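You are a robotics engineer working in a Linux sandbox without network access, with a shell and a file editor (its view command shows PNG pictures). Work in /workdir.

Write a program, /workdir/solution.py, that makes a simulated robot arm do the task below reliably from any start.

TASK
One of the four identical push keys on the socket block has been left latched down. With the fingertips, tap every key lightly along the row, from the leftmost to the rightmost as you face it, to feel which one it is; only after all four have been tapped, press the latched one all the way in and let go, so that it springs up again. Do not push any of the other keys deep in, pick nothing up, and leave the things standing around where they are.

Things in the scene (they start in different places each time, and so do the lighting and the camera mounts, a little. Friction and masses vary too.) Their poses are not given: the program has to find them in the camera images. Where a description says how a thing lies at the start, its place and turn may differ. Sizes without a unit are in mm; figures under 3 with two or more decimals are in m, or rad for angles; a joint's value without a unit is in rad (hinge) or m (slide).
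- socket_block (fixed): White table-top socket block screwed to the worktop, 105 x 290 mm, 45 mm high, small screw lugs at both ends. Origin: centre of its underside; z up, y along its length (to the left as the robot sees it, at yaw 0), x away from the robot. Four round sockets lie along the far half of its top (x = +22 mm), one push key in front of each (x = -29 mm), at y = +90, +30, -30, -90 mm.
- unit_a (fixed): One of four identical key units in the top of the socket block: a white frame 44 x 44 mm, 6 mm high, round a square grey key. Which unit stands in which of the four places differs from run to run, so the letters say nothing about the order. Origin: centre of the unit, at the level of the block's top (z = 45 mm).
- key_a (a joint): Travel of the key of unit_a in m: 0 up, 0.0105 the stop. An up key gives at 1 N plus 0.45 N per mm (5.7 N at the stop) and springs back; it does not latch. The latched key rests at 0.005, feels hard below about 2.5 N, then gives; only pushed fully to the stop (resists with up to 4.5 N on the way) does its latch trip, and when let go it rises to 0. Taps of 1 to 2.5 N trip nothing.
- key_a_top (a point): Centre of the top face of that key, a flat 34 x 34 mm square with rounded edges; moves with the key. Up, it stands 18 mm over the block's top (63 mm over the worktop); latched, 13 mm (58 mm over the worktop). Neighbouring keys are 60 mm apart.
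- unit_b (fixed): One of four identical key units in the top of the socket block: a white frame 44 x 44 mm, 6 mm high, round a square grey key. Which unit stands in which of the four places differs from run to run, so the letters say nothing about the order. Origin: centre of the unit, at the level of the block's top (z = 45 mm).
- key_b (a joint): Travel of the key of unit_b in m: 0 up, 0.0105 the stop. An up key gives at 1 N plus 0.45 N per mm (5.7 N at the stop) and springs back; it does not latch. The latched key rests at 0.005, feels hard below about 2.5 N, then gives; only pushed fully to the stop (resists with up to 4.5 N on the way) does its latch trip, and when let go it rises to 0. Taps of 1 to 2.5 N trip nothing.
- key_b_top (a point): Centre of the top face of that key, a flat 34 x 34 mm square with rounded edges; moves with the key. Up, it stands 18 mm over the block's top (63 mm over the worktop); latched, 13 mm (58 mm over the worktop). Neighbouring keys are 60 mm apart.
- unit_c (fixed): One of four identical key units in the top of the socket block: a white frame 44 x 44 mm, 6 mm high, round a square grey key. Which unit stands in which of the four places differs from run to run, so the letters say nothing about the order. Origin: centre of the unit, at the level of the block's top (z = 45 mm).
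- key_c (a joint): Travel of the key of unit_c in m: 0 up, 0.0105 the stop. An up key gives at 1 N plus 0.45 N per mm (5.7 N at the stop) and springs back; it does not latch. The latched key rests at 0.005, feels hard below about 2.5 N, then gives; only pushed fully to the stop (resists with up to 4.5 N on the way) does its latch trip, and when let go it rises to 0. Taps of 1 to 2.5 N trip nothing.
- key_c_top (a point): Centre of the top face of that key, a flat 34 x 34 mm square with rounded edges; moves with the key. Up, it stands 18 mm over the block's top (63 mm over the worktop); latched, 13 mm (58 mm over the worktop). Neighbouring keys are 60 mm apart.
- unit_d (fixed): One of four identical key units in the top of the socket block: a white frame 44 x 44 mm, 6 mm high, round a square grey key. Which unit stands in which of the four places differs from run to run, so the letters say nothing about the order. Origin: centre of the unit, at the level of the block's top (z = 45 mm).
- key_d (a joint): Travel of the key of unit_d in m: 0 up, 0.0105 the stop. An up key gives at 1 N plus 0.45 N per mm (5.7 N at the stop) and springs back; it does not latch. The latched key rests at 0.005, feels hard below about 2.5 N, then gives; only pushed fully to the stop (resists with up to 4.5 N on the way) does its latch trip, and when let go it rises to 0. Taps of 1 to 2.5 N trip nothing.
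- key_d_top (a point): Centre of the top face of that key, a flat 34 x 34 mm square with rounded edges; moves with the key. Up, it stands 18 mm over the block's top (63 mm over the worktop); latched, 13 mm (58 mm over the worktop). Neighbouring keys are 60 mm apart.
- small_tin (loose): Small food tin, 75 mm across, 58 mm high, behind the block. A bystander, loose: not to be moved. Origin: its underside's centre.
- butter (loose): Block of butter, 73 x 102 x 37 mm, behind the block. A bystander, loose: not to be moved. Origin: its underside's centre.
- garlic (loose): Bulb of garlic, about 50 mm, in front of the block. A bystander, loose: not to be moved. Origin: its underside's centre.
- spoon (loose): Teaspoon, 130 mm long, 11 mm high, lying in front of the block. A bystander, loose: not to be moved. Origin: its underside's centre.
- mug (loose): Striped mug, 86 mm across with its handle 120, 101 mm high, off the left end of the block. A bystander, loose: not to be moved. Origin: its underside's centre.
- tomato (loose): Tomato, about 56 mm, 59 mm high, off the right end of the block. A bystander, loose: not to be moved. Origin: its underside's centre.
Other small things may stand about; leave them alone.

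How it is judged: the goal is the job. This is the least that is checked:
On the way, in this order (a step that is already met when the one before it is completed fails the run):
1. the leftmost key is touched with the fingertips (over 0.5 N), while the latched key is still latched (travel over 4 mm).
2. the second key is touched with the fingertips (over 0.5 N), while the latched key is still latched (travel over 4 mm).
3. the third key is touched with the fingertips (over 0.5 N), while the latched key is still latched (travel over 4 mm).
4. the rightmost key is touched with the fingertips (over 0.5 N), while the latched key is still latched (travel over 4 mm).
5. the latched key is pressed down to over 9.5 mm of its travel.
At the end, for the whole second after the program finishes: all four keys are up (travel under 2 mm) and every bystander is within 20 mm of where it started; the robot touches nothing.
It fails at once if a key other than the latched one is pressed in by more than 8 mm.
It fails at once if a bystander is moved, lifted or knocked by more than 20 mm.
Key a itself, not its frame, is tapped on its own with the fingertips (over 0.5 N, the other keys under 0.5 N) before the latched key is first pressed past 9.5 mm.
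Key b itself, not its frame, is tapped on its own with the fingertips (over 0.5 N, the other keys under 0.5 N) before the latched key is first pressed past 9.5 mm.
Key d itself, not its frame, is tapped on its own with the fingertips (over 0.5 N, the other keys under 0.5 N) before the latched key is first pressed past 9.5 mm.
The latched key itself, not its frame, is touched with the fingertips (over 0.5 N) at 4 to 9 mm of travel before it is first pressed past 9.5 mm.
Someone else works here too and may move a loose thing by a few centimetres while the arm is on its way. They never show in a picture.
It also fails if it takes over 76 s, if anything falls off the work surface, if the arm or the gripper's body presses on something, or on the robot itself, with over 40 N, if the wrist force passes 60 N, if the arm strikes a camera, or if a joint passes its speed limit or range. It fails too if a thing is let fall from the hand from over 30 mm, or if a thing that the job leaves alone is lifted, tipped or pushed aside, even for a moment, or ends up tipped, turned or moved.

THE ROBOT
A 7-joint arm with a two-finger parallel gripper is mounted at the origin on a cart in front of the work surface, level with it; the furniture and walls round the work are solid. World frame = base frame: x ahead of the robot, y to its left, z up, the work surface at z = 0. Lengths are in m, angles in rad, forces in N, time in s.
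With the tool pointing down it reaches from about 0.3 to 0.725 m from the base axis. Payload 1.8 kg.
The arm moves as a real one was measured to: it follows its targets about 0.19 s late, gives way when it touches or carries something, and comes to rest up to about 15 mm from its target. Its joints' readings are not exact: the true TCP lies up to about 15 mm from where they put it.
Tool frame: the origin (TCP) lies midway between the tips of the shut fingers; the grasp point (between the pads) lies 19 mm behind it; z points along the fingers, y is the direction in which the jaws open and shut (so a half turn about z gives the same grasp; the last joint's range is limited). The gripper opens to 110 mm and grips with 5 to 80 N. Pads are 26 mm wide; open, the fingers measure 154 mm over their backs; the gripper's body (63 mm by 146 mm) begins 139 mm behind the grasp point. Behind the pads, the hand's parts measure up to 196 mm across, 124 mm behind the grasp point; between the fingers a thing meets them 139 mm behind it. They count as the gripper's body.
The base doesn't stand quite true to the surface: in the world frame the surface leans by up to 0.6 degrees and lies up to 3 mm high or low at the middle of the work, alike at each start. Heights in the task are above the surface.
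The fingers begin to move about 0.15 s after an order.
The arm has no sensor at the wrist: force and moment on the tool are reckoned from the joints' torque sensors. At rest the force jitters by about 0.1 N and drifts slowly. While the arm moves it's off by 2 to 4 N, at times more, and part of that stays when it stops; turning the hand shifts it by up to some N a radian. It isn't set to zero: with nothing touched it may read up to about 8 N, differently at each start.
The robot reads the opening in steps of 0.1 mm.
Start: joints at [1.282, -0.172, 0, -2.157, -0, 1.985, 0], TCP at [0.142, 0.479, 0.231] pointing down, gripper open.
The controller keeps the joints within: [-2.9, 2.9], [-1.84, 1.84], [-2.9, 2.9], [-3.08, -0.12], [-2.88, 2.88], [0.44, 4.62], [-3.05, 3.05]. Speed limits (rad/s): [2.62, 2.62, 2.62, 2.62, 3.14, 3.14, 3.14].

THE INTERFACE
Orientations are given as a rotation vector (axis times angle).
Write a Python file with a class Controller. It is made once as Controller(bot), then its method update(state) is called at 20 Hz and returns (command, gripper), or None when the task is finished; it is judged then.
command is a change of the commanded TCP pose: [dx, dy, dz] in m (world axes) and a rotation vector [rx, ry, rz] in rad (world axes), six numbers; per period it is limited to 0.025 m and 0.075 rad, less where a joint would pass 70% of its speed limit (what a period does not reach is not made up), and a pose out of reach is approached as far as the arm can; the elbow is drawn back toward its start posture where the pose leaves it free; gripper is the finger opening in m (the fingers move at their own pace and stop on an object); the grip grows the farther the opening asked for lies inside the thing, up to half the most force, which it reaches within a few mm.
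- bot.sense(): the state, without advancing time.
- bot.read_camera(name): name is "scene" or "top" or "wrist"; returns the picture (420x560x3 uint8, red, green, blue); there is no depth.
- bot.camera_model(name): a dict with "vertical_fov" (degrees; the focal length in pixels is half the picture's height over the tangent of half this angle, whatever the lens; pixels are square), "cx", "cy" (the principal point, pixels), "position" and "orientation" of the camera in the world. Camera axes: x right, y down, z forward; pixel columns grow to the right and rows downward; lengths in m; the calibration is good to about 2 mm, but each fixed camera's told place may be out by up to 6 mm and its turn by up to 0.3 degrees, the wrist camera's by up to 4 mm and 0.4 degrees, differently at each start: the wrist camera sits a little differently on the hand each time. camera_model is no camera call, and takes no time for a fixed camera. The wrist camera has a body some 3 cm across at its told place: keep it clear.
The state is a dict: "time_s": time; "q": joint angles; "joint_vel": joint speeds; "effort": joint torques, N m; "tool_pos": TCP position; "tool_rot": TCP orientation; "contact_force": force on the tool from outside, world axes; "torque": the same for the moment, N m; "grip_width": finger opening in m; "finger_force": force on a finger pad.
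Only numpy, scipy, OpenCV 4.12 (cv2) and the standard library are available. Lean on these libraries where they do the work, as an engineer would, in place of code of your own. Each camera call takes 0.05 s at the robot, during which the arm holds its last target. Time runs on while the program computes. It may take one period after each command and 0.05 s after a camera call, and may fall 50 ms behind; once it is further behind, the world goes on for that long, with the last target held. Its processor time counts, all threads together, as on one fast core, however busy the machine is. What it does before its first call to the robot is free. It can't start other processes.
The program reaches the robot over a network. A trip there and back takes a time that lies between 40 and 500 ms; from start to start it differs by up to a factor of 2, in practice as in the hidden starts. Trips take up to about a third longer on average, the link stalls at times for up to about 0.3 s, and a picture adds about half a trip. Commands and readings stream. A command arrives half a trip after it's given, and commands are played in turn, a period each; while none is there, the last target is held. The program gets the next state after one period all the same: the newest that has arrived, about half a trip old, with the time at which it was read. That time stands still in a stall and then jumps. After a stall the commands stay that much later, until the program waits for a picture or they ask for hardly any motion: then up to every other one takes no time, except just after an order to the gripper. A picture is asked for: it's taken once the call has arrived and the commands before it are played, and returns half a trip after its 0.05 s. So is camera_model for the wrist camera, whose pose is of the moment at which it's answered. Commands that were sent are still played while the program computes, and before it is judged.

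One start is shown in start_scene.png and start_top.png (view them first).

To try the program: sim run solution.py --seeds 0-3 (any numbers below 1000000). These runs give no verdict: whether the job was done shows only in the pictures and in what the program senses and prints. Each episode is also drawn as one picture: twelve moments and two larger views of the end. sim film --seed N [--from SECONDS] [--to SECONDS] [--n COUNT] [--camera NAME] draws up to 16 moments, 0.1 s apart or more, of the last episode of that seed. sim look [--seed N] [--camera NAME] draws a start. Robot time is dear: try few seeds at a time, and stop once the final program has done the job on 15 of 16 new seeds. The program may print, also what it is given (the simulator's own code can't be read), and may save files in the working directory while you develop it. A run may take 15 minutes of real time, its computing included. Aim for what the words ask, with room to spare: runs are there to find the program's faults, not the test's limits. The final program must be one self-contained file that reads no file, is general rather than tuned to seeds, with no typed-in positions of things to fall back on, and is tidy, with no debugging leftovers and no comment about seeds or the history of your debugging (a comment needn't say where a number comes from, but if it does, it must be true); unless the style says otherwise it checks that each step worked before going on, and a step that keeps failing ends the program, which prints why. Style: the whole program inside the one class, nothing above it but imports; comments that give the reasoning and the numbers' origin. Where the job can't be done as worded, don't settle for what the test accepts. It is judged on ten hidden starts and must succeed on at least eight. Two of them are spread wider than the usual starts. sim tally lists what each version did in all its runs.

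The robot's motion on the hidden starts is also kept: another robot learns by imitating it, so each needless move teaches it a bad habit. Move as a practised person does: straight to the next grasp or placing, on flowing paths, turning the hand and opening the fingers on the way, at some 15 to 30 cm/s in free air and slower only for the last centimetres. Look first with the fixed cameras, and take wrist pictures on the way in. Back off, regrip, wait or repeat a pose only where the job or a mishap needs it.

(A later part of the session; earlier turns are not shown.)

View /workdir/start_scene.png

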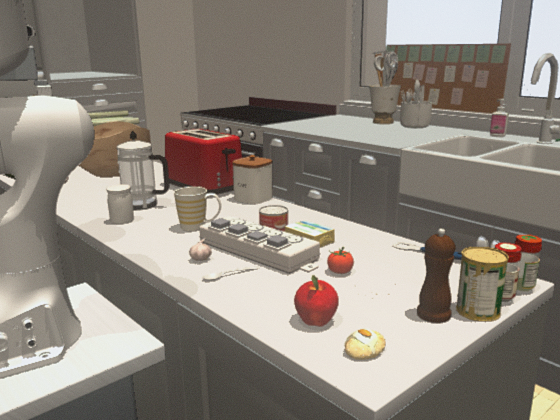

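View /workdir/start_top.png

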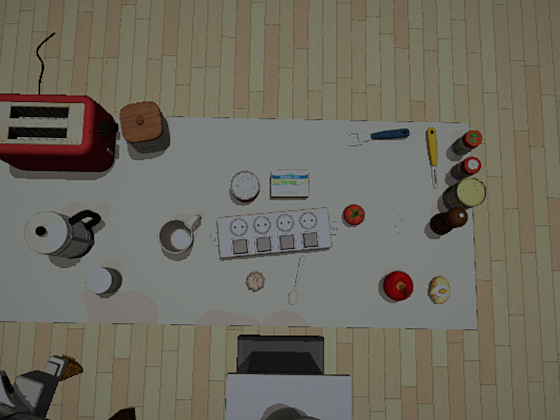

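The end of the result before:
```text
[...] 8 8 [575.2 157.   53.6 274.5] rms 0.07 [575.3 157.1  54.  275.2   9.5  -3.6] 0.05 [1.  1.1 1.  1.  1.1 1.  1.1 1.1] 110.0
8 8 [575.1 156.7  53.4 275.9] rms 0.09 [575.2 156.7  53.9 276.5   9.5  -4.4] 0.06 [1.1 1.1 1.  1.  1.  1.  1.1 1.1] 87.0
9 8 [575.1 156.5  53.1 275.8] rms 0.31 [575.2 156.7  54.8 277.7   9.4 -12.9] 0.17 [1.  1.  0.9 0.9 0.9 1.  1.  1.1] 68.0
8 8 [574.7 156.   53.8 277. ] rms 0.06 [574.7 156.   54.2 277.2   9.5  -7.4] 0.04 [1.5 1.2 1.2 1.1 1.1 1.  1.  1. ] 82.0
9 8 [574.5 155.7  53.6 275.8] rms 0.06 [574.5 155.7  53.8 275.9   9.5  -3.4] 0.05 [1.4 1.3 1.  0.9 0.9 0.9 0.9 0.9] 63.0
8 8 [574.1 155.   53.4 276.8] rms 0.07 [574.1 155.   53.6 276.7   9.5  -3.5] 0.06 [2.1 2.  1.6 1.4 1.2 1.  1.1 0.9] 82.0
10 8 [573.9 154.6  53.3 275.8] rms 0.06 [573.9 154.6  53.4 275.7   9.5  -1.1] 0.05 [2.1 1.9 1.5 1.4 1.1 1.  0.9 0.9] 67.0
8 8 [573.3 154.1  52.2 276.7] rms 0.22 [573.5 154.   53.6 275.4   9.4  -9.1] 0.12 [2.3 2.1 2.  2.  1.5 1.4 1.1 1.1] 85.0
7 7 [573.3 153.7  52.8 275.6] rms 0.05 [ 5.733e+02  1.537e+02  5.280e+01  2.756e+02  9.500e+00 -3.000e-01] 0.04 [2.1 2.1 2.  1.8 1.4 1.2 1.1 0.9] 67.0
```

```bash
cd /workdir; cat > solution.py <<'E'
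import cv2
import numpy as np
from scipy import ndimage
from scipy.interpolate import BPoly
from scipy.optimize import least_squares
from scipy.spatial import cKDTree
from scipy.spatial.transform import Rotation


class Controller:
    """Tap four keys from left to right, then press and release the latched one.

    The top camera finds the socket block. One wrist picture on the way in places it
    relative to the hand, which cancels most of the error in the joint readings. The shut
    fingertips then hop along the row; the key that is met 5 mm lower is the latched one.

    Contact is felt through the finger pads. The arm's own force estimate wanders by 2 to
    4 N in motion, more than a whole tap, so it only serves as an overload guard.

    The job is a generator that yields one pose change per period. Units: m, rad, N, s.
    """

    PERIOD = 0.05
    TRIES = 3

    # The block in its own frame, from the task's description.
    ROW = np.array([0.09, 0.03, -0.03, -0.09])  # y of the keys and sockets, left to right
    KEY_X = -0.029
    SOCKET_X = 0.022
    KEY_HALF = 0.017
    KEY_TOP = 0.063
    LATCH_DEPTH = 0.005
    STROKE = 0.0055  # from the latched rest to the stop
    # The sockets, as measured in wrist pictures.
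    RIM_RADIUS = 0.021
    HOLE_Y = 0.0095  # pin holes, either side of a socket's centre
    HOLE_Z = 0.046

    MAP_PIXEL = 0.0025  # about what a pixel of the top camera covers on the block

    # The wrist picture is taken this far before and over the first key: the fingers then
    # hide no socket, the whole row is in view, and the tips clear the 101 mm mug by 4 cm.
    VIEW_OFFSET = np.array([-0.035, 0.0, 0.08])
    CRUISE = 0.3
    HOVER = 0.003  # a hop ends this far over the expected key top; the rest is felt
    # A contact is answered some 0.3 s late, so at this speed a tap runs on by 3 to 4 mm.
    # The arm (measured: about 1 N/mm or softer) takes up a good part of that.
    FEEL_SPEED = 0.011
    CREEP_SPEED = 0.003
    MAX_LEAD = 0.009  # target below the tips; the descent slows to a creep towards this

    TOUCH_FORCE = 0.3  # onset of contact; the pads read zero in free air
    TAP_FORCE = 0.6  # past the 0.5 N that makes a tap; the run-on brings it over 1 N
    STOP_FORCE = 5.5  # the latched key resists with at most 4.5 N before its stop
    OVERLOAD = 18.0  # well over a press plus the estimate's error, well under the 40 N limit

    def __init__(self, bot):
        self.bot = bot
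        self.template = self.draw_block()
        self.state = bot.sense()
        self.fresh = True
        self.target = np.array(self.state["tool_pos"])
        self.turn = Rotation.from_rotvec(self.state["tool_rot"])
        self.slack = np.zeros(2)  # how far sideways of its target friction leaves the arm
        self.pad_zero = 0.0
        self.arm_zero = 0.0
        self.trace = []  # (tip height, pad force) of every period
        self.steps = self.job()

    def update(self, state):
        self.fresh = state["time_s"] > self.state["time_s"]
        self.state = state
        self.trace.append((self.tip[2], self.force))
        command = next(self.steps, None)
        # The fingers shut during the first move and stay shut.
        return None if command is None else (command, 0.0)

    @property
    def tip(self):
        return np.asarray(self.state["tool_pos"])

    @property
    def force(self):
        """Load on the fingertips: the two shut fingers share it and the reading is for one."""
        return 2 * (self.state["finger_force"] - self.pad_zero)

    # ------------------------------------------------------------------ the job

    def job(self):
        try:
            mount = self.wrist_mount()
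            centre, yaw = self.find_block()
            keys = yield from self.fly_in(centre, yaw, mount)
            tops, latched = yield from self.find_latched(keys)
            yield from self.unlatch(keys[latched], tops[latched])
            print(f"Done: key {latched + 1} from the left was latched and is up again.")
        except RuntimeError as reason:
            print(f"Giving up: {reason}.")
            if self.target[2] < self.KEY_TOP + self.VIEW_OFFSET[2] / 2:
                yield from self.line(self.target + [0, 0, 0.06], self.turn)

    def fly_in(self, centre, yaw, mount):
        """Go to the viewpoint at the first key; return the key tops seen from there."""
        heading = Rotation.from_euler("z", yaw)
        # Tool down, jaws along the row, wrist camera on the far side over the sockets.
        turn = heading * Rotation.from_euler("x", np.pi)
        view = self.key_tops(centre, yaw)[0] + heading.apply(self.VIEW_OFFSET)
        for attempt in range(self.TRIES):
            # A further try looks from higher up, which shifts the hand's shadow.
            yield from self.line(view + [0, 0, 0.025 * attempt], turn)
            # The arm runs 0.19 s late; picture and joint reading must show the same pose.
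            yield from self.hold(0.2)
            keys = self.sight_keys(centre, yaw, mount)
            if keys is not None:
                break
        else:
            raise RuntimeError("the wrist camera cannot make out the sockets")
        if self.state["grip_width"] > 0.004:
            raise RuntimeError("the fingers did not shut")
        self.slack = (self.tip - self.target)[:2]
        self.pad_zero = self.state["finger_force"]
        self.arm_zero = self.state["contact_force"][2]
        return keys

    def find_latched(self, keys):
        """Tap the row from left to right; return the felt heights and the latched key."""
        for _ in range(self.TRIES):
            tops = []
            for key in keys:
                # Of any two keys one is up; until two are felt the picture gives the level.
                level = max(tops) if len(tops) > 1 else max([key[2], *tops])
                tops.append((yield from self.tap(key, level)))
            print("Key tops felt at", np.round(1000 * np.array(tops), 1), "mm")
            # Adding the latch depth to the right key evens the row out, but for the lean of
            # the surface (0.6 degrees is 2 mm); adding it to a wrong one leaves 10 mm.
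            spread = np.ptp(tops + self.LATCH_DEPTH * np.eye(len(keys)), axis=1)
            if spread.min() < 0.0035:
                return tops, int(spread.argmin())
        raise RuntimeError("no single key feels 5 mm lower than the others")

    def tap(self, key, top):
        """Land lightly on a key expected at height top; return the height it is felt at.

        Returns in contact: the next move lifts off, so that no time is spent on the key.
        """
        for _ in range(self.TRIES):
            yield from self.hop(key, top)
            # Room for a latched key and a 5 mm error, still short of the frame 12 mm down.
            felt = yield from self.feel_down(top - self.LATCH_DEPTH - 0.006)
            self.slack = (self.tip - self.target)[:2]
            # What is left of the key's half width covers the wrist camera's 6 mm at worst.
            centred = np.linalg.norm(self.tip[:2] - key[:2]) < self.KEY_HALF - 0.006
            if felt is not None and centred:
                return felt
        raise RuntimeError("the fingertips keep missing a key")

    def unlatch(self, key, top):
        """Press the latched key, felt at height top, to its stop and see that it rises."""
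        risen = top + self.LATCH_DEPTH / 2
        for _ in range(self.TRIES):
            # Only a key that still feels low is pushed in. After a press whose outcome was
            # not felt (the link may stall just then), this tap is also the check.
            if (yield from self.tap(key, top)) > risen:
                yield from self.let_go(top)
                if self.pressed:
                    return
                raise RuntimeError("the key that felt latched now feels up")
            yield from self.press(top)
            if (yield from self.let_go(top)) > risen:
                return
        raise RuntimeError("the latched key does not spring up")

    # ------------------------------------------------------------------ motion

    def step(self, position, turn):
        """Move the target to a pose; return the command that does so."""
        command = np.r_[position - self.target, (turn * self.turn.inv()).as_rotvec()]
        self.target, self.turn = np.array(position), turn
        return command

    def hold(self, duration):
        for _ in range(round(duration / self.PERIOD)):
            yield np.zeros(6)

    def bezier(self, points, duration):
        """Sample the Bezier curve on these control points once a period."""
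        curve = BPoly(np.asarray(points, float)[:, None], [0, 1])
        return curve(np.linspace(0, 1, round(duration / self.PERIOD) + 1)[1:])

    def line(self, goal, turn):
        """Move straight to a pose, turning on the way."""
        start, start_turn = self.target, self.turn
        swing = (turn * start_turn.inv()).as_rotvec()
        # Evenly spaced control points cruise at 1.5 times the mean speed; the repeated ones
        # ease in and, more gently, out.
        progress = np.r_[0, np.linspace(0, 1, 7), 1, 1]
        duration = max(0.6, 1.5 * np.linalg.norm(goal - start) / self.CRUISE)
        for share in self.bezier(progress, duration):
            yield self.step(start + share * (goal - start),
                            Rotation.from_rotvec(share * swing) * start_turn)

    def hop(self, key, top):
        """Arc to just over a key, leaving straight up and arriving at feeling speed."""
        start = self.target
        goal = np.r_[key[:2] - self.slack, top + self.HOVER]
        duration = 0.6 + np.linalg.norm(goal - start) / 0.22
        # The arc peaks some 23 mm over the key; friction keeps the arm about 7 mm under
        # that, which leaves 1 cm over any key on the way. The brisk start ends a tap at once.
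        heights = [start[2], max(start[2], top + 0.022), top + 0.035, top + 0.025,
                   goal[2] + self.FEEL_SPEED * duration / 5, goal[2]]
        ground = [start[:2]] * 3 + [goal[:2]] * 3  # a minimum-jerk move sideways
        for position in self.bezier(np.c_[ground, heights], duration):
            yield self.step(position, self.turn)

    def sink(self, speed):
        """One period straight down; none while the link stalls and nothing can be felt."""
        if self.state["contact_force"][2] - self.arm_zero > self.OVERLOAD:
            raise RuntimeError("the hand presses on something far harder than a key")
        drop = speed * self.PERIOD if self.fresh else 0.0
        return self.step(self.target - [0, 0, drop], self.turn)

    def feel_down(self, floor):
        """Descend until a tap is felt; return the height of first contact, None at floor."""
        # On a slow link the readings may still show the last contact.
        for _ in range(round(1.0 / self.PERIOD)):
            if self.force < self.TOUCH_FORCE:
                break
            yield np.zeros(6)
        free, met = self.tip[2], None
        while True:
            if self.force < self.TOUCH_FORCE:
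                free, met = self.tip[2], None
            elif met is None:
                # Contact began between two readings; a stall can part them by millimetres.
                met = self.tip[2] + min((free - self.tip[2]) / 2, 0.001)
            if self.force > self.TAP_FORCE:
                return met
            lead = self.tip[2] - self.target[2]
            if self.tip[2] < floor or lead > 3 * self.MAX_LEAD:
                return None
            # The later the readings, the more the target leads them. Slowing down with the
            # lead keeps a tap's run-on much the same on any link.
            speed = np.clip((self.MAX_LEAD - lead) / 0.35, self.CREEP_SPEED, self.FEEL_SPEED)
            yield self.sink(speed)

    def press(self, top):
        """Push on from first contact until the key is both deep and hard: its stop."""
        while not (self.force > self.STOP_FORCE and top - self.tip[2] > self.STROKE - 0.001):
            if top - self.target[2] > 0.04:
                raise RuntimeError("the latched key has no stop where it should")
            yield self.sink(self.FEEL_SPEED)
        self.pressed = True

    def let_go(self, top):
        """Rise clear of a key; return the greatest height at which it still pushed back.

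        A released key follows the fingertips up past its latched height, so the rise starts
        slowly enough to feel that, and then speeds away.
        """
        first = len(self.trace)
        start = self.target
        heights = [start[2], top + 0.004, top + 0.004, top + 0.008, top + 0.008,
                   top + 0.07, top + 0.07]
        for height in self.bezier(heights, 1.5):
            yield self.step(np.r_[start[:2], height], self.turn)
        for _ in range(round(1.5 / self.PERIOD)):
            if self.tip[2] > top + 0.03 and self.force < self.TOUCH_FORCE:
                return max((z for z, force in self.trace[first:] if force > self.TOUCH_FORCE),
                           default=top)
            yield np.zeros(6)
        raise RuntimeError("the fingertips do not come clear of the key")

    # ------------------------------------------------------------------ vision

    @staticmethod
    def intrinsics(model, picture):
        focal = picture.shape[0] / 2 / np.tan(np.radians(model["vertical_fov"]) / 2)
        return np.array([[focal, 0, model["cx"]], [0, focal, model["cy"]], [0, 0, 1]])

    @staticmethod
    def place(points, centre, yaw):
        """Points of the block's frame in the world."""
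        return centre + Rotation.from_euler("z", yaw).apply(points)

    def key_tops(self, centre, yaw):
        return self.place([[self.KEY_X, y, self.KEY_TOP] for y in self.ROW], centre, yaw)

    def draw_block(self):
        """The block's top as a map, x up and y to the left: dark keys and rims on white."""
        rows, columns, fine = 41, 113, 4  # just inside the 105 x 290 mm outline
        x, y = np.meshgrid(*[((n * fine - 1) / 2 - np.arange(n * fine)) * self.MAP_PIXEL / fine
                             for n in (rows, columns)], indexing="ij")
        shade = np.ones(x.shape, np.float32)
        for place in self.ROW:
            shade[np.maximum(abs(x - self.KEY_X), abs(y - place)) < self.KEY_HALF] = 0.4
            shade[abs(np.hypot(x - self.SOCKET_X, y - place) - self.RIM_RADIUS) < 0.002] = 0.5
        return cv2.resize(shade, (columns, rows), interpolation=cv2.INTER_AREA)

    def find_block(self):
        """The block's origin and yaw from the top camera, good to a centimetre or so."""
        for _ in range(self.TRIES):
            picture, model = self.bot.read_camera("top"), self.bot.camera_model("top")
            score, centre, yaw = self.match_block(picture, model)
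            # The block correlates at about 0.8, the rest of the scene at 0.5 or less.
            if score > 0.58:
                return centre, yaw
        raise RuntimeError("the top camera does not show the socket block")

    def match_block(self, picture, model):
        """Correlate the drawn block with maps of the arm's reach, one map per trial yaw."""
        grey = cv2.cvtColor(picture, cv2.COLOR_RGB2GRAY).astype(np.float32)
        camera = Rotation.from_rotvec(model["orientation"]).as_matrix()
        project = self.intrinsics(model, picture) @ camera.T
        # The middle of the arm's reach, at a height between the sockets and the key tops.
        middle = np.array([0.52, 0.0, (self.HOLE_Z + self.KEY_TOP) / 2])
        size = np.array([440, 280])  # 1.1 x 0.7 m
        to_centre = (np.array(self.template.shape[::-1]) - 1) / 2
        matches = []
        # The keys face the robot, so the row lies within 60 degrees of square to it.
        for yaw in np.radians(np.arange(-60, 61, 3)):
            axes = Rotation.from_euler("z", yaw).as_matrix()[:, [1, 0]] * -self.MAP_PIXEL
            corner = middle - axes @ size / 2
            view = cv2.warpPerspective(grey, project @ np.c_[axes, corner - model["position"]],
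                                       size.tolist(), borderMode=cv2.BORDER_REPLICATE,
                                       flags=cv2.INTER_LINEAR | cv2.WARP_INVERSE_MAP)
            scores = cv2.matchTemplate(view, self.template, cv2.TM_CCOEFF_NORMED)
            _, score, _, spot = cv2.minMaxLoc(scores)
            matches.append((score, (corner + axes @ (spot + to_centre)) * [1, 1, 0], yaw))
        return max(matches, key=lambda match: match[0])

    def wrist_mount(self):
        """The wrist camera's model, place and turn in the tool frame, read at rest.

        Asking now saves a trip over the network, and so a longer halt, at the picture.
        """
        model = self.bot.camera_model("wrist")
        back = Rotation.from_rotvec(self.state["tool_rot"]).inv()
        return (model, back.apply(model["position"] - self.tip),
                back * Rotation.from_rotvec(model["orientation"]))

    @staticmethod
    def dark_spots(picture):
        """Pixel centres of spots darker than all of a ring round them, as pin holes are.

        The holes are about 6 pixels wide from the viewpoint. Log brightness makes their
        contrast (measured: 0.9 or more) much the same in light and in the hand's shadow.
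        """
        grey = cv2.cvtColor(picture, cv2.COLOR_RGB2GRAY).astype(np.float32)
        brightness = np.log(cv2.GaussianBlur(grey, (0, 0), 0.8) + 8)
        ring = cv2.circle(np.zeros((13, 13), np.uint8), (6, 6), 6, 1)
        depth = cv2.erode(brightness, ring) - brightness
        labels, count = ndimage.label(depth > 0.3)
        centres = ndimage.center_of_mass(depth, labels, range(1, count + 1))
        return np.reshape(centres, (-1, 2))[:, ::-1]

    def sight_keys(self, centre, yaw, mount):
        """The key tops in the frame of the arm's readings, or None if the fit is poor.

        The eight pin holes give the block's place and yaw, and their spacing its height.
        """
        picture = self.bot.read_camera("wrist")
        self.state = self.bot.sense()
        model, offset, tilt = mount
        hand = Rotation.from_rotvec(self.state["tool_rot"])
        eye = self.tip + hand.apply(offset)
        project = self.intrinsics(model, picture) @ (hand * tilt).as_matrix().T
        holes = [[self.SOCKET_X, y + side * self.HOLE_Y, self.HOLE_Z]
                 for y in self.ROW for side in (1, -1)]

        def pixels(pose):
            rays = (self.place(holes, pose[:3], pose[3]) - eye) @ project.T
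            return rays[:, :2] / rays[:, 2:]

        spots = self.dark_spots(picture)
        if len(spots) < 6:
            return None
        tree = cKDTree(spots)
        pose = np.r_[centre, yaw]
        expected = pixels(pose)
        # Try each shift that puts a hole on a spot and keep the one that suits all holes
        # best. 45 pixels are about 4 cm, more than the top camera and the joints can be out.
        shifts = (spots[:, None] - expected).reshape(-1, 2)
        shifts = shifts[np.linalg.norm(shifts, axis=1) < 45]
        if not len(shifts):
            return None
        gaps, nearest = tree.query(expected + shifts[:, None])
        best = np.minimum(gaps, 12).sum(axis=1).argmin()
        seen = spots[nearest[best]]
        # A robust loss ignores a hole that a shadow's edge has hidden.
        pose = least_squares(lambda p: (pixels(p) - seen).ravel(), pose, x_scale=0.001,
                             loss="soft_l1", f_scale=0.3).x
        good = tree.query(pixels(pose))[0] < 1.5
        # Both end sockets must be among the hits, or the fit might be one socket off.
        if good.sum() < 6 or not (good[:2].any() and good[-2:].any()):
            return None
        return self.key_tops(pose[:3], pose[3])
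E
sed -i 's/^        self.arm_zero = 0.0$/&\n        self.pressed = False/' solution.py
cat > mkdbg.sh <<'E'
cat solution.py > dbg.py
cat >> dbg.py <<'X'

import pickle
_C=Controller
class Controller(_C):
    def __init__(s,bot):
        s.L=[];s.pics=[];rc=bot.read_camera
        class B:
            def sense(_): return bot.sense()
            def camera_model(_,n): m=bot.camera_model(n); s.pics.append((n+'_m',m)); return m
            def read_camera(_,n): im=rc(n); s.pics.append((n,im,bot.sense())); return im
        _C.__init__(s,B());s.keys=None
    def sight_keys(s,c,y,m):
        s.keys=_C.sight_keys(s,c,y,m); s.blk=(c,y); print('top',(c*1e3).round(),np.degrees(y).round(),'wrist-top',None if s.keys is None else ((s.keys-s.key_tops(c,y))*1e3).round(1)[[0,3]].tolist()); return s.keys
    def update(s,st):
        s.L.append(dict(st,cmd=s.target.copy()))
        r=_C.update(s,st)
        if r is None:
            n='/workdir/data/r_%d_%d.pkl'%(s.blk[0][0]*1e3,s.blk[0][1]*1e3);print(n)
            pickle.dump(dict(log=s.L,pics=s.pics,keys=s.keys,blk=s.blk),open(n,'wb'))
            F=np.array([2*l['finger_force'] for l in s.L]);P=np.array([l['tool_pos'] for l in s.L]);T=np.array([l['time_s'] for l in s.L])
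            lab,k=ndimage.label(F>.02)
            for i in range(1,k+1):
                m=lab==i;j=np.argmin(np.linalg.norm(s.keys[:,:2]-P[m][0,:2],axis=1))
                print('contact key',j,'t %.2f-%.2f'%(T[m][0],T[m][-1]),'peak %.2f'%F[m].max(),'z first/min/last',(np.array([P[m][0,2],P[m][:,2].min(),P[m][-1,2]])*1e3-s.keys[j,2]*1e3).round(1),'xy',((P[m][0]-s.keys[j])[:2]*1e3).round(1),'slide',(np.ptp(P[m][:,:2],axis=0)*1e3).round(1))
        return r
X
E
sh mkdbg.sh; sim run dbg.py --seeds 0-2
```

```text
seed 0: ran (19.6 s, 0.07 s of it while the program computed)
  peaks (forces smoothed over 0.04 s; joint_speed as a share of its limit): {'wrist_N': 8.19, 'joint_speed': 0.21}
  printed:
    top [ 482. -140.    0.] -18.0 wrist-top [[0.5, -3.9, 4.7], [5.2, -5.3, 4.7]]
    Key tops felt at [68.6 63.4 67.8 67.5] mm
    Done: key 2 from the left was latched and is up again.
    /workdir/data/r_482_-140.pkl
    contact key 0 t 5.75-6.58 peak 1.78 z first/min/last [ 0.8 -1.4  0.5] xy [-1.2  0.4] slide [3.3 0.6]
    contact key 1 t 8.75-9.19 peak 2.26 z first/min/last [-4.6 -5.1 -4.4] xy [4.9 0.2] slide [0.4 0.1]
    contact key 2 t 10.89-11.37 peak 1.33 z first/min/last [-0.2 -1.5 -0.6] xy [0.1 1.1] slide [0.5 0.3]
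    contact key 3 t 12.99-13.61 peak 2.54 z first/min/last [-0.5 -2.6 -0.2] xy [-2.9  1.5] slide [2.7 0.2]
    contact key 1 t 15.34-17.59 peak 8.15 z first/min/last [ -4.5 -10.8  -0.5] xy [ 2.5 -3.8] slide [2.7 0.8]
seed 1: ran (18.75 s, 0.1 s of it while the program computed)
  peaks (forces smoothed over 0.04 s; joint_speed as a share of its limit): {'wrist_N': 8.04, 'joint_speed': 0.14}
  printed:
    top [565. 162.   0.] 15.0 wrist-top [[9.9, -4.3, 8.1], [12.0, -3.7, 8.1]]
    Key tops felt at [71.1 65.8 70.2 70. ] mm
    Done: key 2 from the left was latched and is up again.
    /workdir/data/r_564_162.pkl
    contact key 0 t 5.23-5.68 peak 1.55 z first/min/last [-0.3 -2.2 -1.4] xy [-1.2  1.8] slide [1.1 0.5]
    contact key 1 t 7.79-8.25 peak 2.24 z first/min/last [-5.2 -5.9 -5.7] xy [3.2 5.9] slide [0.2 0.1]
    contact key 2 t 9.93-10.48 peak 1.31 z first/min/last [-0.7 -2.3 -0.8] xy [-0.2  1.5] slide [0.9 0.1]
    contact key 3 t 12.00-12.63 peak 1.57 z first/min/last [-0.9 -3.3 -1.5] xy [-3.  -0.1] slide [1.8 1.2]
    contact key 1 t 14.34-16.75 peak 7.79 z first/min/last [ -5.3 -11.8  -1.1] xy [2.4 0.4] slide [3.5 0.4]
seed 2: ran (17.69 s, 0.13 s of it while the program computed)
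  peaks (forces smoothed over 0.04 s; joint_speed as a share of its limit): {'wrist_N': 8.18, 'joint_speed': 0.15}
  printed:
    top [617.  52.   0.] -15.0 wrist-top [[1.2, -1.4, 6.3], [3.8, -2.1, 6.3]]
    Key tops felt at [71.2 71.4 70.2 64.6] mm
    Done: key 4 from the left was latched and is up again.
    /workdir/data/r_616_51.pkl
    contact key 0 t 5.59-6.09 peak 1.03 z first/min/last [1.4 0.9 1.9] xy [-5.7 -2. ] slide [1.8 2.5]
    contact key 1 t 7.00-7.56 peak 1.03 z first/min/last [1.4 0.5 0.9] xy [9.2 4.5] slide [0.5 3. ]
    contact key 2 t 8.55-9.05 peak 0.98 z first/min/last [0.2 0.  0.4] xy [0.7 1.2] slide [0.6 1.2]
    contact key 3 t 11.29-11.84 peak 2.27 z first/min/last [-4.6 -5.4 -5.2] xy [-3.3  2.8] slide [0.2 0.1]
    contact key 3 t 13.22-15.64 peak 7.82 z first/min/last [ -4.6 -11.1  -0.7] xy [-1.1  0.1] slide [4.1 0.3]
seed 0 drawn, picture: /workdir/pics/film_9_0.png
seed 1 drawn, picture: /workdir/pics/film_9_1.png
seed 2 drawn, picture: /workdir/pics/film_9_2.png
3 run
```

```bash
cd /workdir; cat > v4.py <<'E'
import pickle,sys,cv2,numpy as np
ims=[]
for f in sys.argv[1:]:
    d=pickle.load(open(f,'rb'));L=d['log'];k=d['keys']
    t=np.array([l['time_s'] for l in L]);P=np.array([l['tool_pos'] for l in L]);C=np.array([l['cmd'] for l in L]);F=np.array([2*l['finger_force'] for l in L])
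    ey=(k[3]-k[0]);ey/=np.linalg.norm(ey);ex=np.cross(ey,[0,0,-1])
    im=np.full((400,1800,3),255,'u1');z0=k[0,2]
    def pl(x,y,c): cv2.polylines(im,[np.c_[x,y].astype('i4')],False,c,1,cv2.LINE_AA)
    X=(t-2)*70
    for z in (0,-5,10,20): pl([0,1800],[300-z*6]*2,(210,210,210))
    for s in range(2,20): pl([(s-2)*70]*2,[0,400],(235,235,235))
    pl(X,300-(P[:,2]-z0)*6e3,(255,0,0));pl(X,300-(C[:,2]-z0)*6e3,(0,160,0));pl(X,399-F*12,(0,0,255));pl(X,200-(P-k[0])@ex*6e3,(200,0,200))
    pl(1300+(P-k[0])@ey*2400,300-(P[:,2]-z0)*6e3,(255,0,0))
    for i in range(4): pl(1300+np.array([60*i-17,60*i+17])*2.4,[300,300],(0,0,0))
    ims.append(im)
cv2.imwrite('t.png',np.vstack(ims))
E
python3 v4.py data/r_*
```

View /workdir/t.png

View /workdir/pics/film_9_2.png

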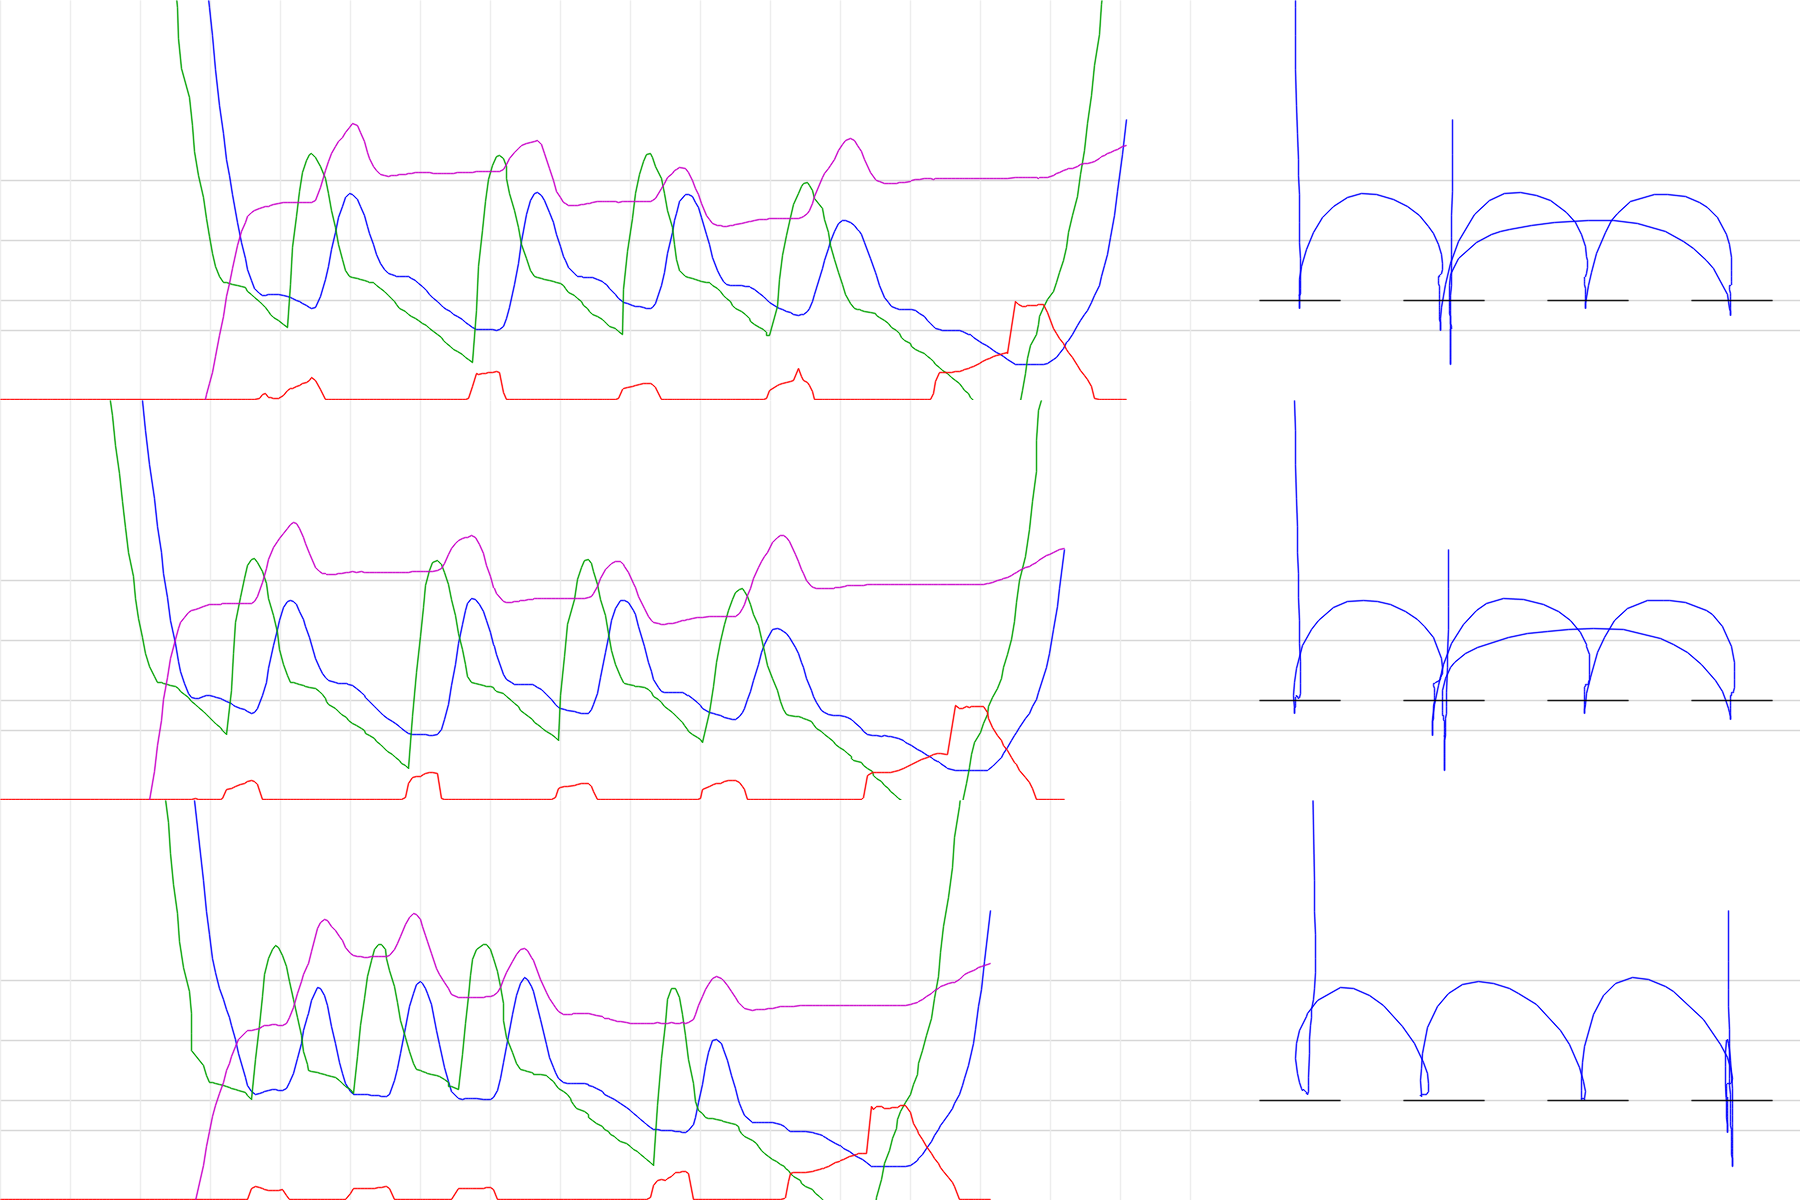

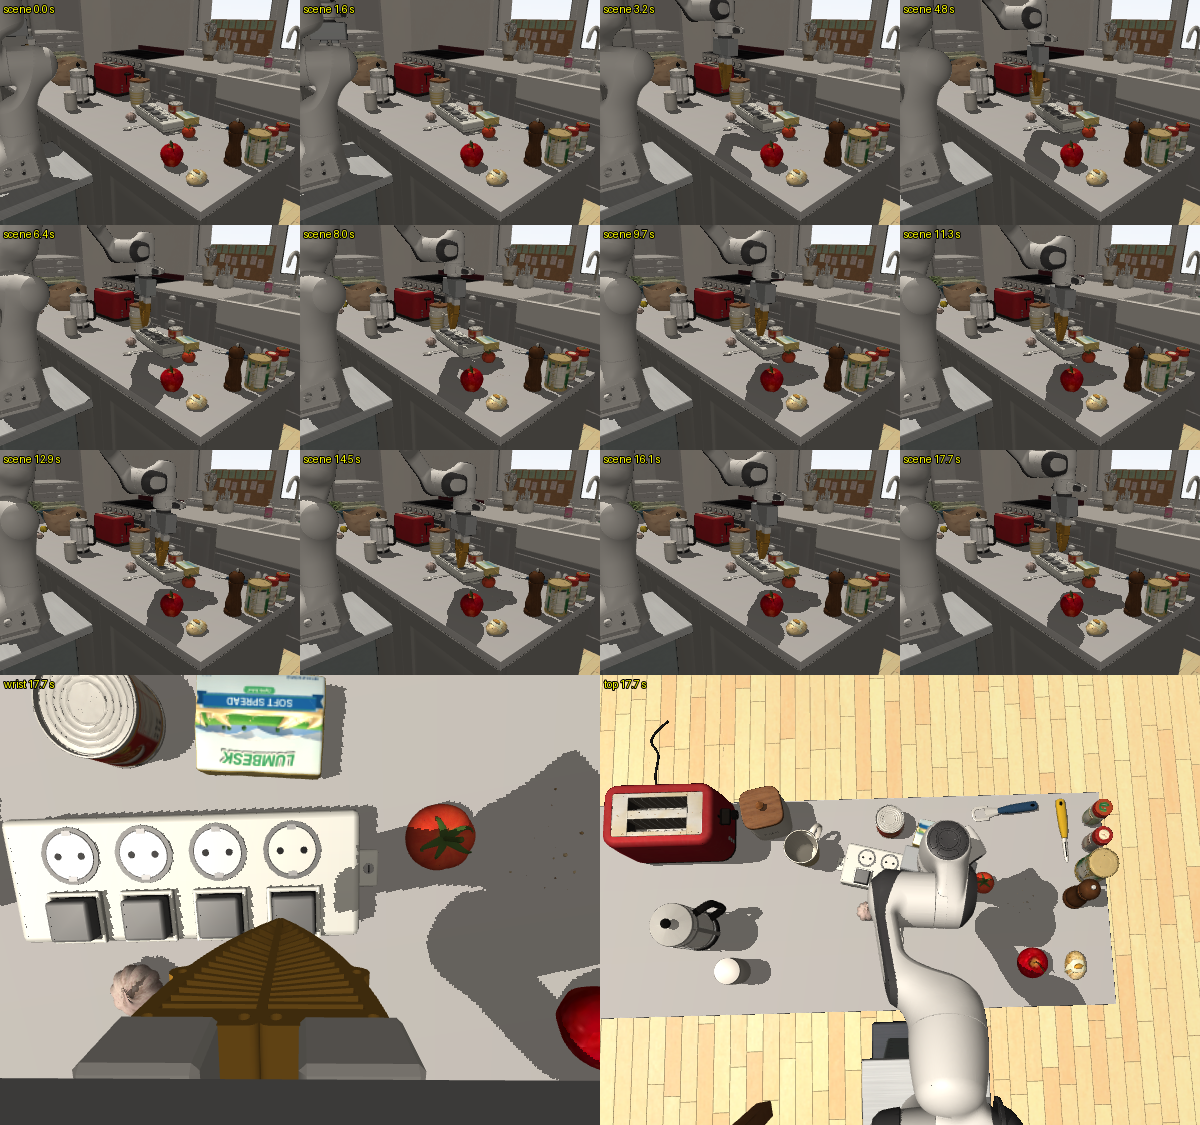

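```bash
cd /workdir; cat > v5.py <<'E'
import pickle,glob,numpy as np,cv2
from scipy import ndimage
from scipy.spatial.transform import Rotation as R
from solution import Controller as C
c=C.__new__(C);c.template=c.draw_block()
def chk(im,m):
    s,ce,y=c.match_block(im,m)
    P=c.place([[-.05,-.14,.05],[-.05,.14,.05],[.05,.14,.05],[.05,-.14,.05]],ce,y)
    u=R.from_rotvec(m['orientation']).inv().apply(P-m['position'])@c.intrinsics(m,im).T;u=(u[:,:2]/u[:,2:]).astype('i4')
    mk=cv2.dilate(cv2.fillPoly(np.zeros(im.shape[:2],'u1'),[u],1),np.ones((13,13)))
    print('score %.2f without block %.2f'%(s,c.match_block(cv2.inpaint(im,mk,3,cv2.INPAINT_TELEA),m)[0]),ce.round(2),np.degrees(y).round(),end=' ')
for f in sorted(glob.glob('data/r_*')):
    d=pickle.load(open(f,'rb'));p={x[0]:x[1] for x in d['pics']};chk(p['top'],p['top_m'])
    L=d['log'];F=np.array([2*l['finger_force'] for l in L]);lab,k=ndimage.label(F>.5)
    t=[x for x in d['pics'] if x[0]=='wrist'][0][2];l0=[l for l in L if l['time_s']<t['time_s']][-1]
    print('view',((t['tool_pos']-l0['cmd'])[:2]*1e3).round().tolist(),[((L[i]['tool_pos']-L[i]['cmd'])[:2]*1e3).round().tolist() for i in [np.argmax(lab==j) for j in range(1,k+1)]])
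E
python3 v5.py
```

```text
score 0.83 without block 0.52 [ 0.48 -0.14  0.  ] -18.0 view [-8.0, -2.0] [[-8.0, -2.0], [-3.0, -2.0], [-3.0, -0.0], [-6.0, 1.0], [-4.0, -3.0]]
score 0.83 without block 0.53 [0.56 0.16 0.  ] 15.0 view [-5.0, -8.0] [[-6.0, -6.0], [-3.0, 0.0], [-3.0, 2.0], [-6.0, 2.0], [-4.0, 2.0]]
score 0.72 without block 0.52 [0.62 0.05 0.  ] -15.0 view [-4.0, -4.0] [[-9.0, -6.0], [-0.0, -1.0], [0.0, 0.0], [-3.0, 3.0], [-4.0, 3.0]]
```

```bash
cd /workdir; mkdir -p tops; for s in $(seq 100 139); do p=$(sim look --seed $s --camera top | awk '{print $2}'); mv $p tops/$s.png; done
cat > v6.py <<'E'
import pickle,glob,numpy as np,cv2,sys
from scipy.spatial.transform import Rotation as R
from solution import Controller as C
c=C.__new__(C);c.template=c.draw_block()
m={'vertical_fov': 44.2496, 'cx': 274.86, 'cy': 204.81, 'position': np.array([0.372, 0.048, 1.38]), 'orientation': np.array([-2.134,  2.165, -0.137])}
crops=[];S=[]
for f in sorted(glob.glob('tops/*')):
    im=cv2.imread(f)[...,::-1].copy()
    s,ce,y=c.match_block(im,m)
    P=c.place([[-.05,-.14,.05],[-.05,.14,.05],[.05,.14,.05],[.05,-.14,.05]],ce,y)
    u=R.from_rotvec(m['orientation']).inv().apply(P-m['position'])@c.intrinsics(m,im).T;u=(u[:,:2]/u[:,2:]).astype('i4')
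    mk=cv2.dilate(cv2.fillPoly(np.zeros(im.shape[:2],'u1'),[u],1),np.ones((13,13)))
    s2=c.match_block(cv2.inpaint(im,mk,3,cv2.INPAINT_TELEA),m)[0];S.append((s,s2,ce[0],ce[1],np.degrees(y)))
    cr=cv2.getRectSubPix(im,(200,130),tuple(map(float,u.mean(0))));cv2.putText(cr,'%s %.2f %.2f'%(f[5:8],s,s2),(0,12),0,.45,(255,255,0));crops.append(cr)
S=np.array(S);print(S.min(0).round(2),S.max(0).round(2),np.median(S,0).round(2))
cv2.imwrite('t.png',np.vstack([np.hstack(crops[i:i+8]) for i in range(0,40,8)])[...,::-1])
E
python3 v6.py
```

View /workdir/t.png

```text
[  0.62   0.46   0.46  -0.1  -18.  ] [ 0.86  0.53  0.64  0.17 18.  ] [0.74 0.51 0.52 0.04 0.  ]
```

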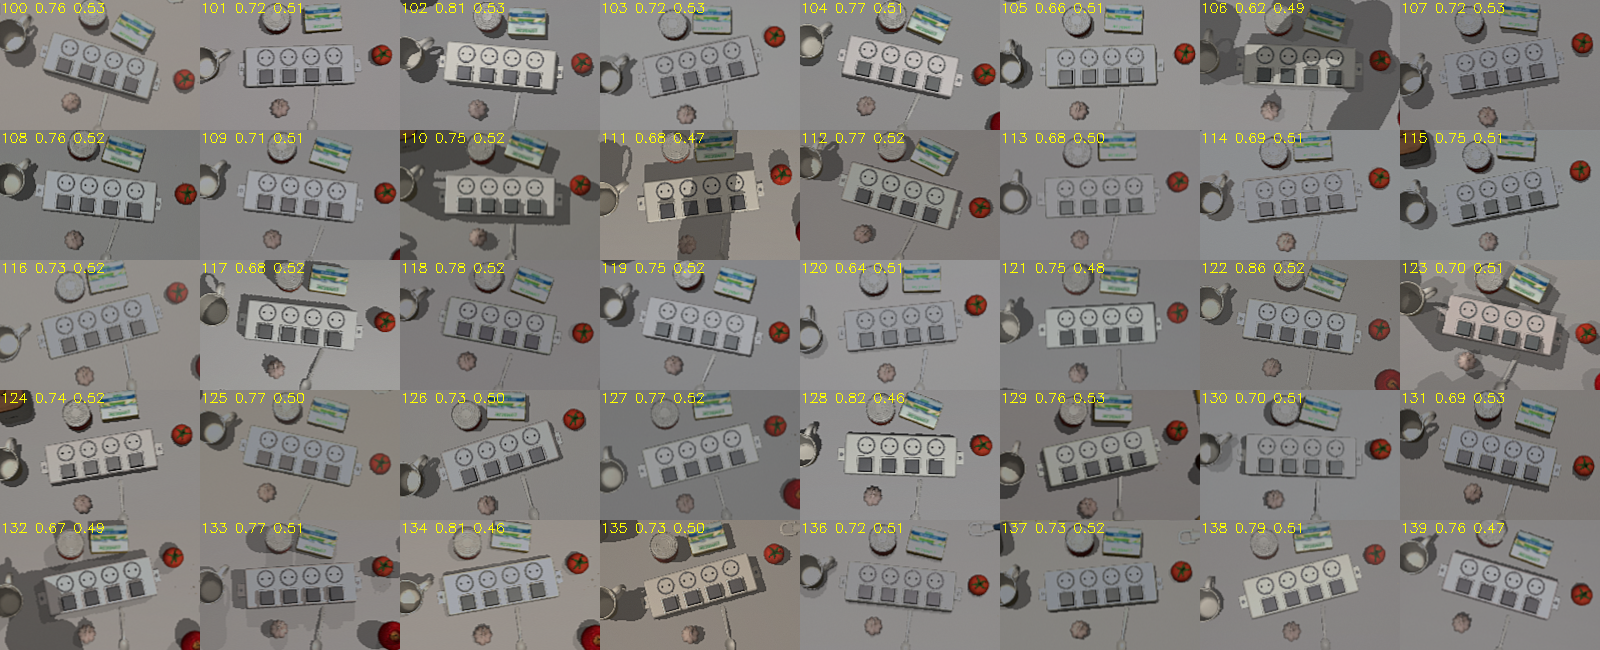

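```bash
cd /workdir; python3 - <<'E'
s=open('solution.py').read()
def rep(a,b):
    global s
    assert s.count(a)==1,a
    s=s.replace(a,b)
rep('''        return cv2.resize(shade, (columns, rows), interpolation=cv2.INTER_AREA)
''','''        shade = cv2.resize(shade, (columns, rows), interpolation=cv2.INTER_AREA)
        return self.row_pattern(np.log(shade))

    def row_pattern(self, view):
        """A map less its mean over one key pitch: drops long edges and broad shadows."""
        pitch = round((self.ROW[0] - self.ROW[1]) / self.MAP_PIXEL)
        return cv2.GaussianBlur(view - cv2.blur(view, (pitch + 1, 1)), (0, 0), 1.0)
''')
rep('''        grey = cv2.cvtColor(picture, cv2.COLOR_RGB2GRAY).astype(np.float32)
        camera =''','''        brightness = self.brightness(picture)
        camera =''')
rep('''cv2.warpPerspective(grey, project @ np.c_[axes, corner - model["position"]],
                                       size.tolist(), borderMode=cv2.BORDER_REPLICATE,
''','''cv2.warpPerspective(brightness, homography, size.tolist(),
                                       borderMode=cv2.BORDER_REPLICATE,
''')
rep('''            view = cv2.warpP''','''            homography = project @ np.c_[axes, corner - model["position"]]
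            view = cv2.warpP''')
rep("cv2.matchTemplate(view, self.template, cv2","cv2.matchTemplate(self.row_pattern(view), self.template, cv2")
rep('''    @staticmethod
    def place(''','''    @staticmethod
    def brightness(picture):
        """Log brightness, in which contrast is much the same in light and in shadow."""
        grey = cv2.cvtColor(picture, cv2.COLOR_RGB2GRAY).astype(np.float32)
        return np.log(cv2.GaussianBlur(grey, (0, 0), 0.8) + 8)  # the offset tames dark noise

    @staticmethod
    def place(''')
rep('''    @staticmethod
    def dark_spots(picture):''','''    def dark_spots(self, picture):''')
rep('''from the viewpoint. Log brightness makes their
        contrast (measured: 0.9 or more) much the same in light and in the hand's shadow.
        """
        grey = cv2.cvtColor(picture, cv2.COLOR_RGB2GRAY).astype(np.float32)
        brightness = np.log(cv2.GaussianBlur(grey, (0, 0), 0.8) + 8)
''','''from the viewpoint, and typically 1 to 2 deep.
        """
        brightness = self.brightness(picture)
''')
# motion
rep('''            yield from self.hop(key, top)
            # Room for a latched key and a 5 mm error, still short of the frame 12 mm down.
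            felt = yield from self.feel_down(top - self.LATCH_DEPTH - 0.006)
            self.slack = (self.tip - self.target)[:2]
''','''            yield from self.hop(key, top)
            felt = yield from self.feel_down(top)
            self.slack = (self.tip - self.target)[:2]
''')
rep('''            if felt is not None and centred:
''','''            if felt is not None and centred:
                # Slack depends on the way the arm came; about half recurs at the next key.
                self.slack /= 2
''')
rep('''    def feel_down(self, floor):
        """Descend until a tap is felt; return the height of first contact, None at floor."""
''','''    def feel_down(self, top):
        """Descend on a key expected at top; return the height of first contact, or None."""
        # Room for a latched key and a 6 mm error, still short of the frame 12 mm down.
        floor = top - self.LATCH_DEPTH - 0.006
''')
rep('''            # The later the readings, the more the target leads them. Slowing down with the
            # lead keeps a tap's run-on much the same on any link.
            speed = np.clip((self.MAX_LEAD - lead) / 0.35, self.CREEP_SPEED, self.FEEL_SPEED)
''','''            speed = self.FEEL_SPEED
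            if self.target[2] < top - 0.002:
                # The later the readings, the more the target leads them. Once it is inside
                # the key, slowing with the lead keeps a tap light on a slow link too.
                speed = np.clip((self.MAX_LEAD - lead) / 0.35, self.CREEP_SPEED, speed)
''')
rep('''        self.pressed = False
''','')
rep('''        self.pressed = True
''','')
rep('''        for _ in range(self.TRIES):
            # Only a key''','''        for presses in range(self.TRIES):
            # Only a key''')
rep('''                yield from self.let_go(top)
                if self.pressed:
                    return
                raise RuntimeError("the key that felt latched now feels up")
''','''                if not presses:
                    raise RuntimeError("the key that felt latched now feels up")
                yield from self.let_go(top + self.LATCH_DEPTH)
                return
''')
open('solution.py','w').write(s)
E
python3 v6.py; python3 v5.py
```

```text
[  0.63   0.45   0.46  -0.1  -18.  ] [ 0.91  0.58  0.64  0.17 18.  ] [0.84 0.49 0.52 0.04 0.  ]
score 0.92 without block 0.45 [ 0.48 -0.14  0.  ] -18.0 view [-8.0, -2.0] [[-8.0, -2.0], [-3.0, -2.0], [-3.0, -0.0], [-6.0, 1.0], [-4.0, -3.0]]
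score 0.90 without block 0.51 [0.56 0.16 0.  ] 15.0 view [-5.0, -8.0] [[-6.0, -6.0], [-3.0, 0.0], [-3.0, 2.0], [-6.0, 2.0], [-4.0, 2.0]]
score 0.73 without block 0.47 [0.62 0.05 0.  ] -12.0 view [-4.0, -4.0] [[-9.0, -6.0], [-0.0, -1.0], [0.0, 0.0], [-3.0, 3.0], [-4.0, 3.0]]
```

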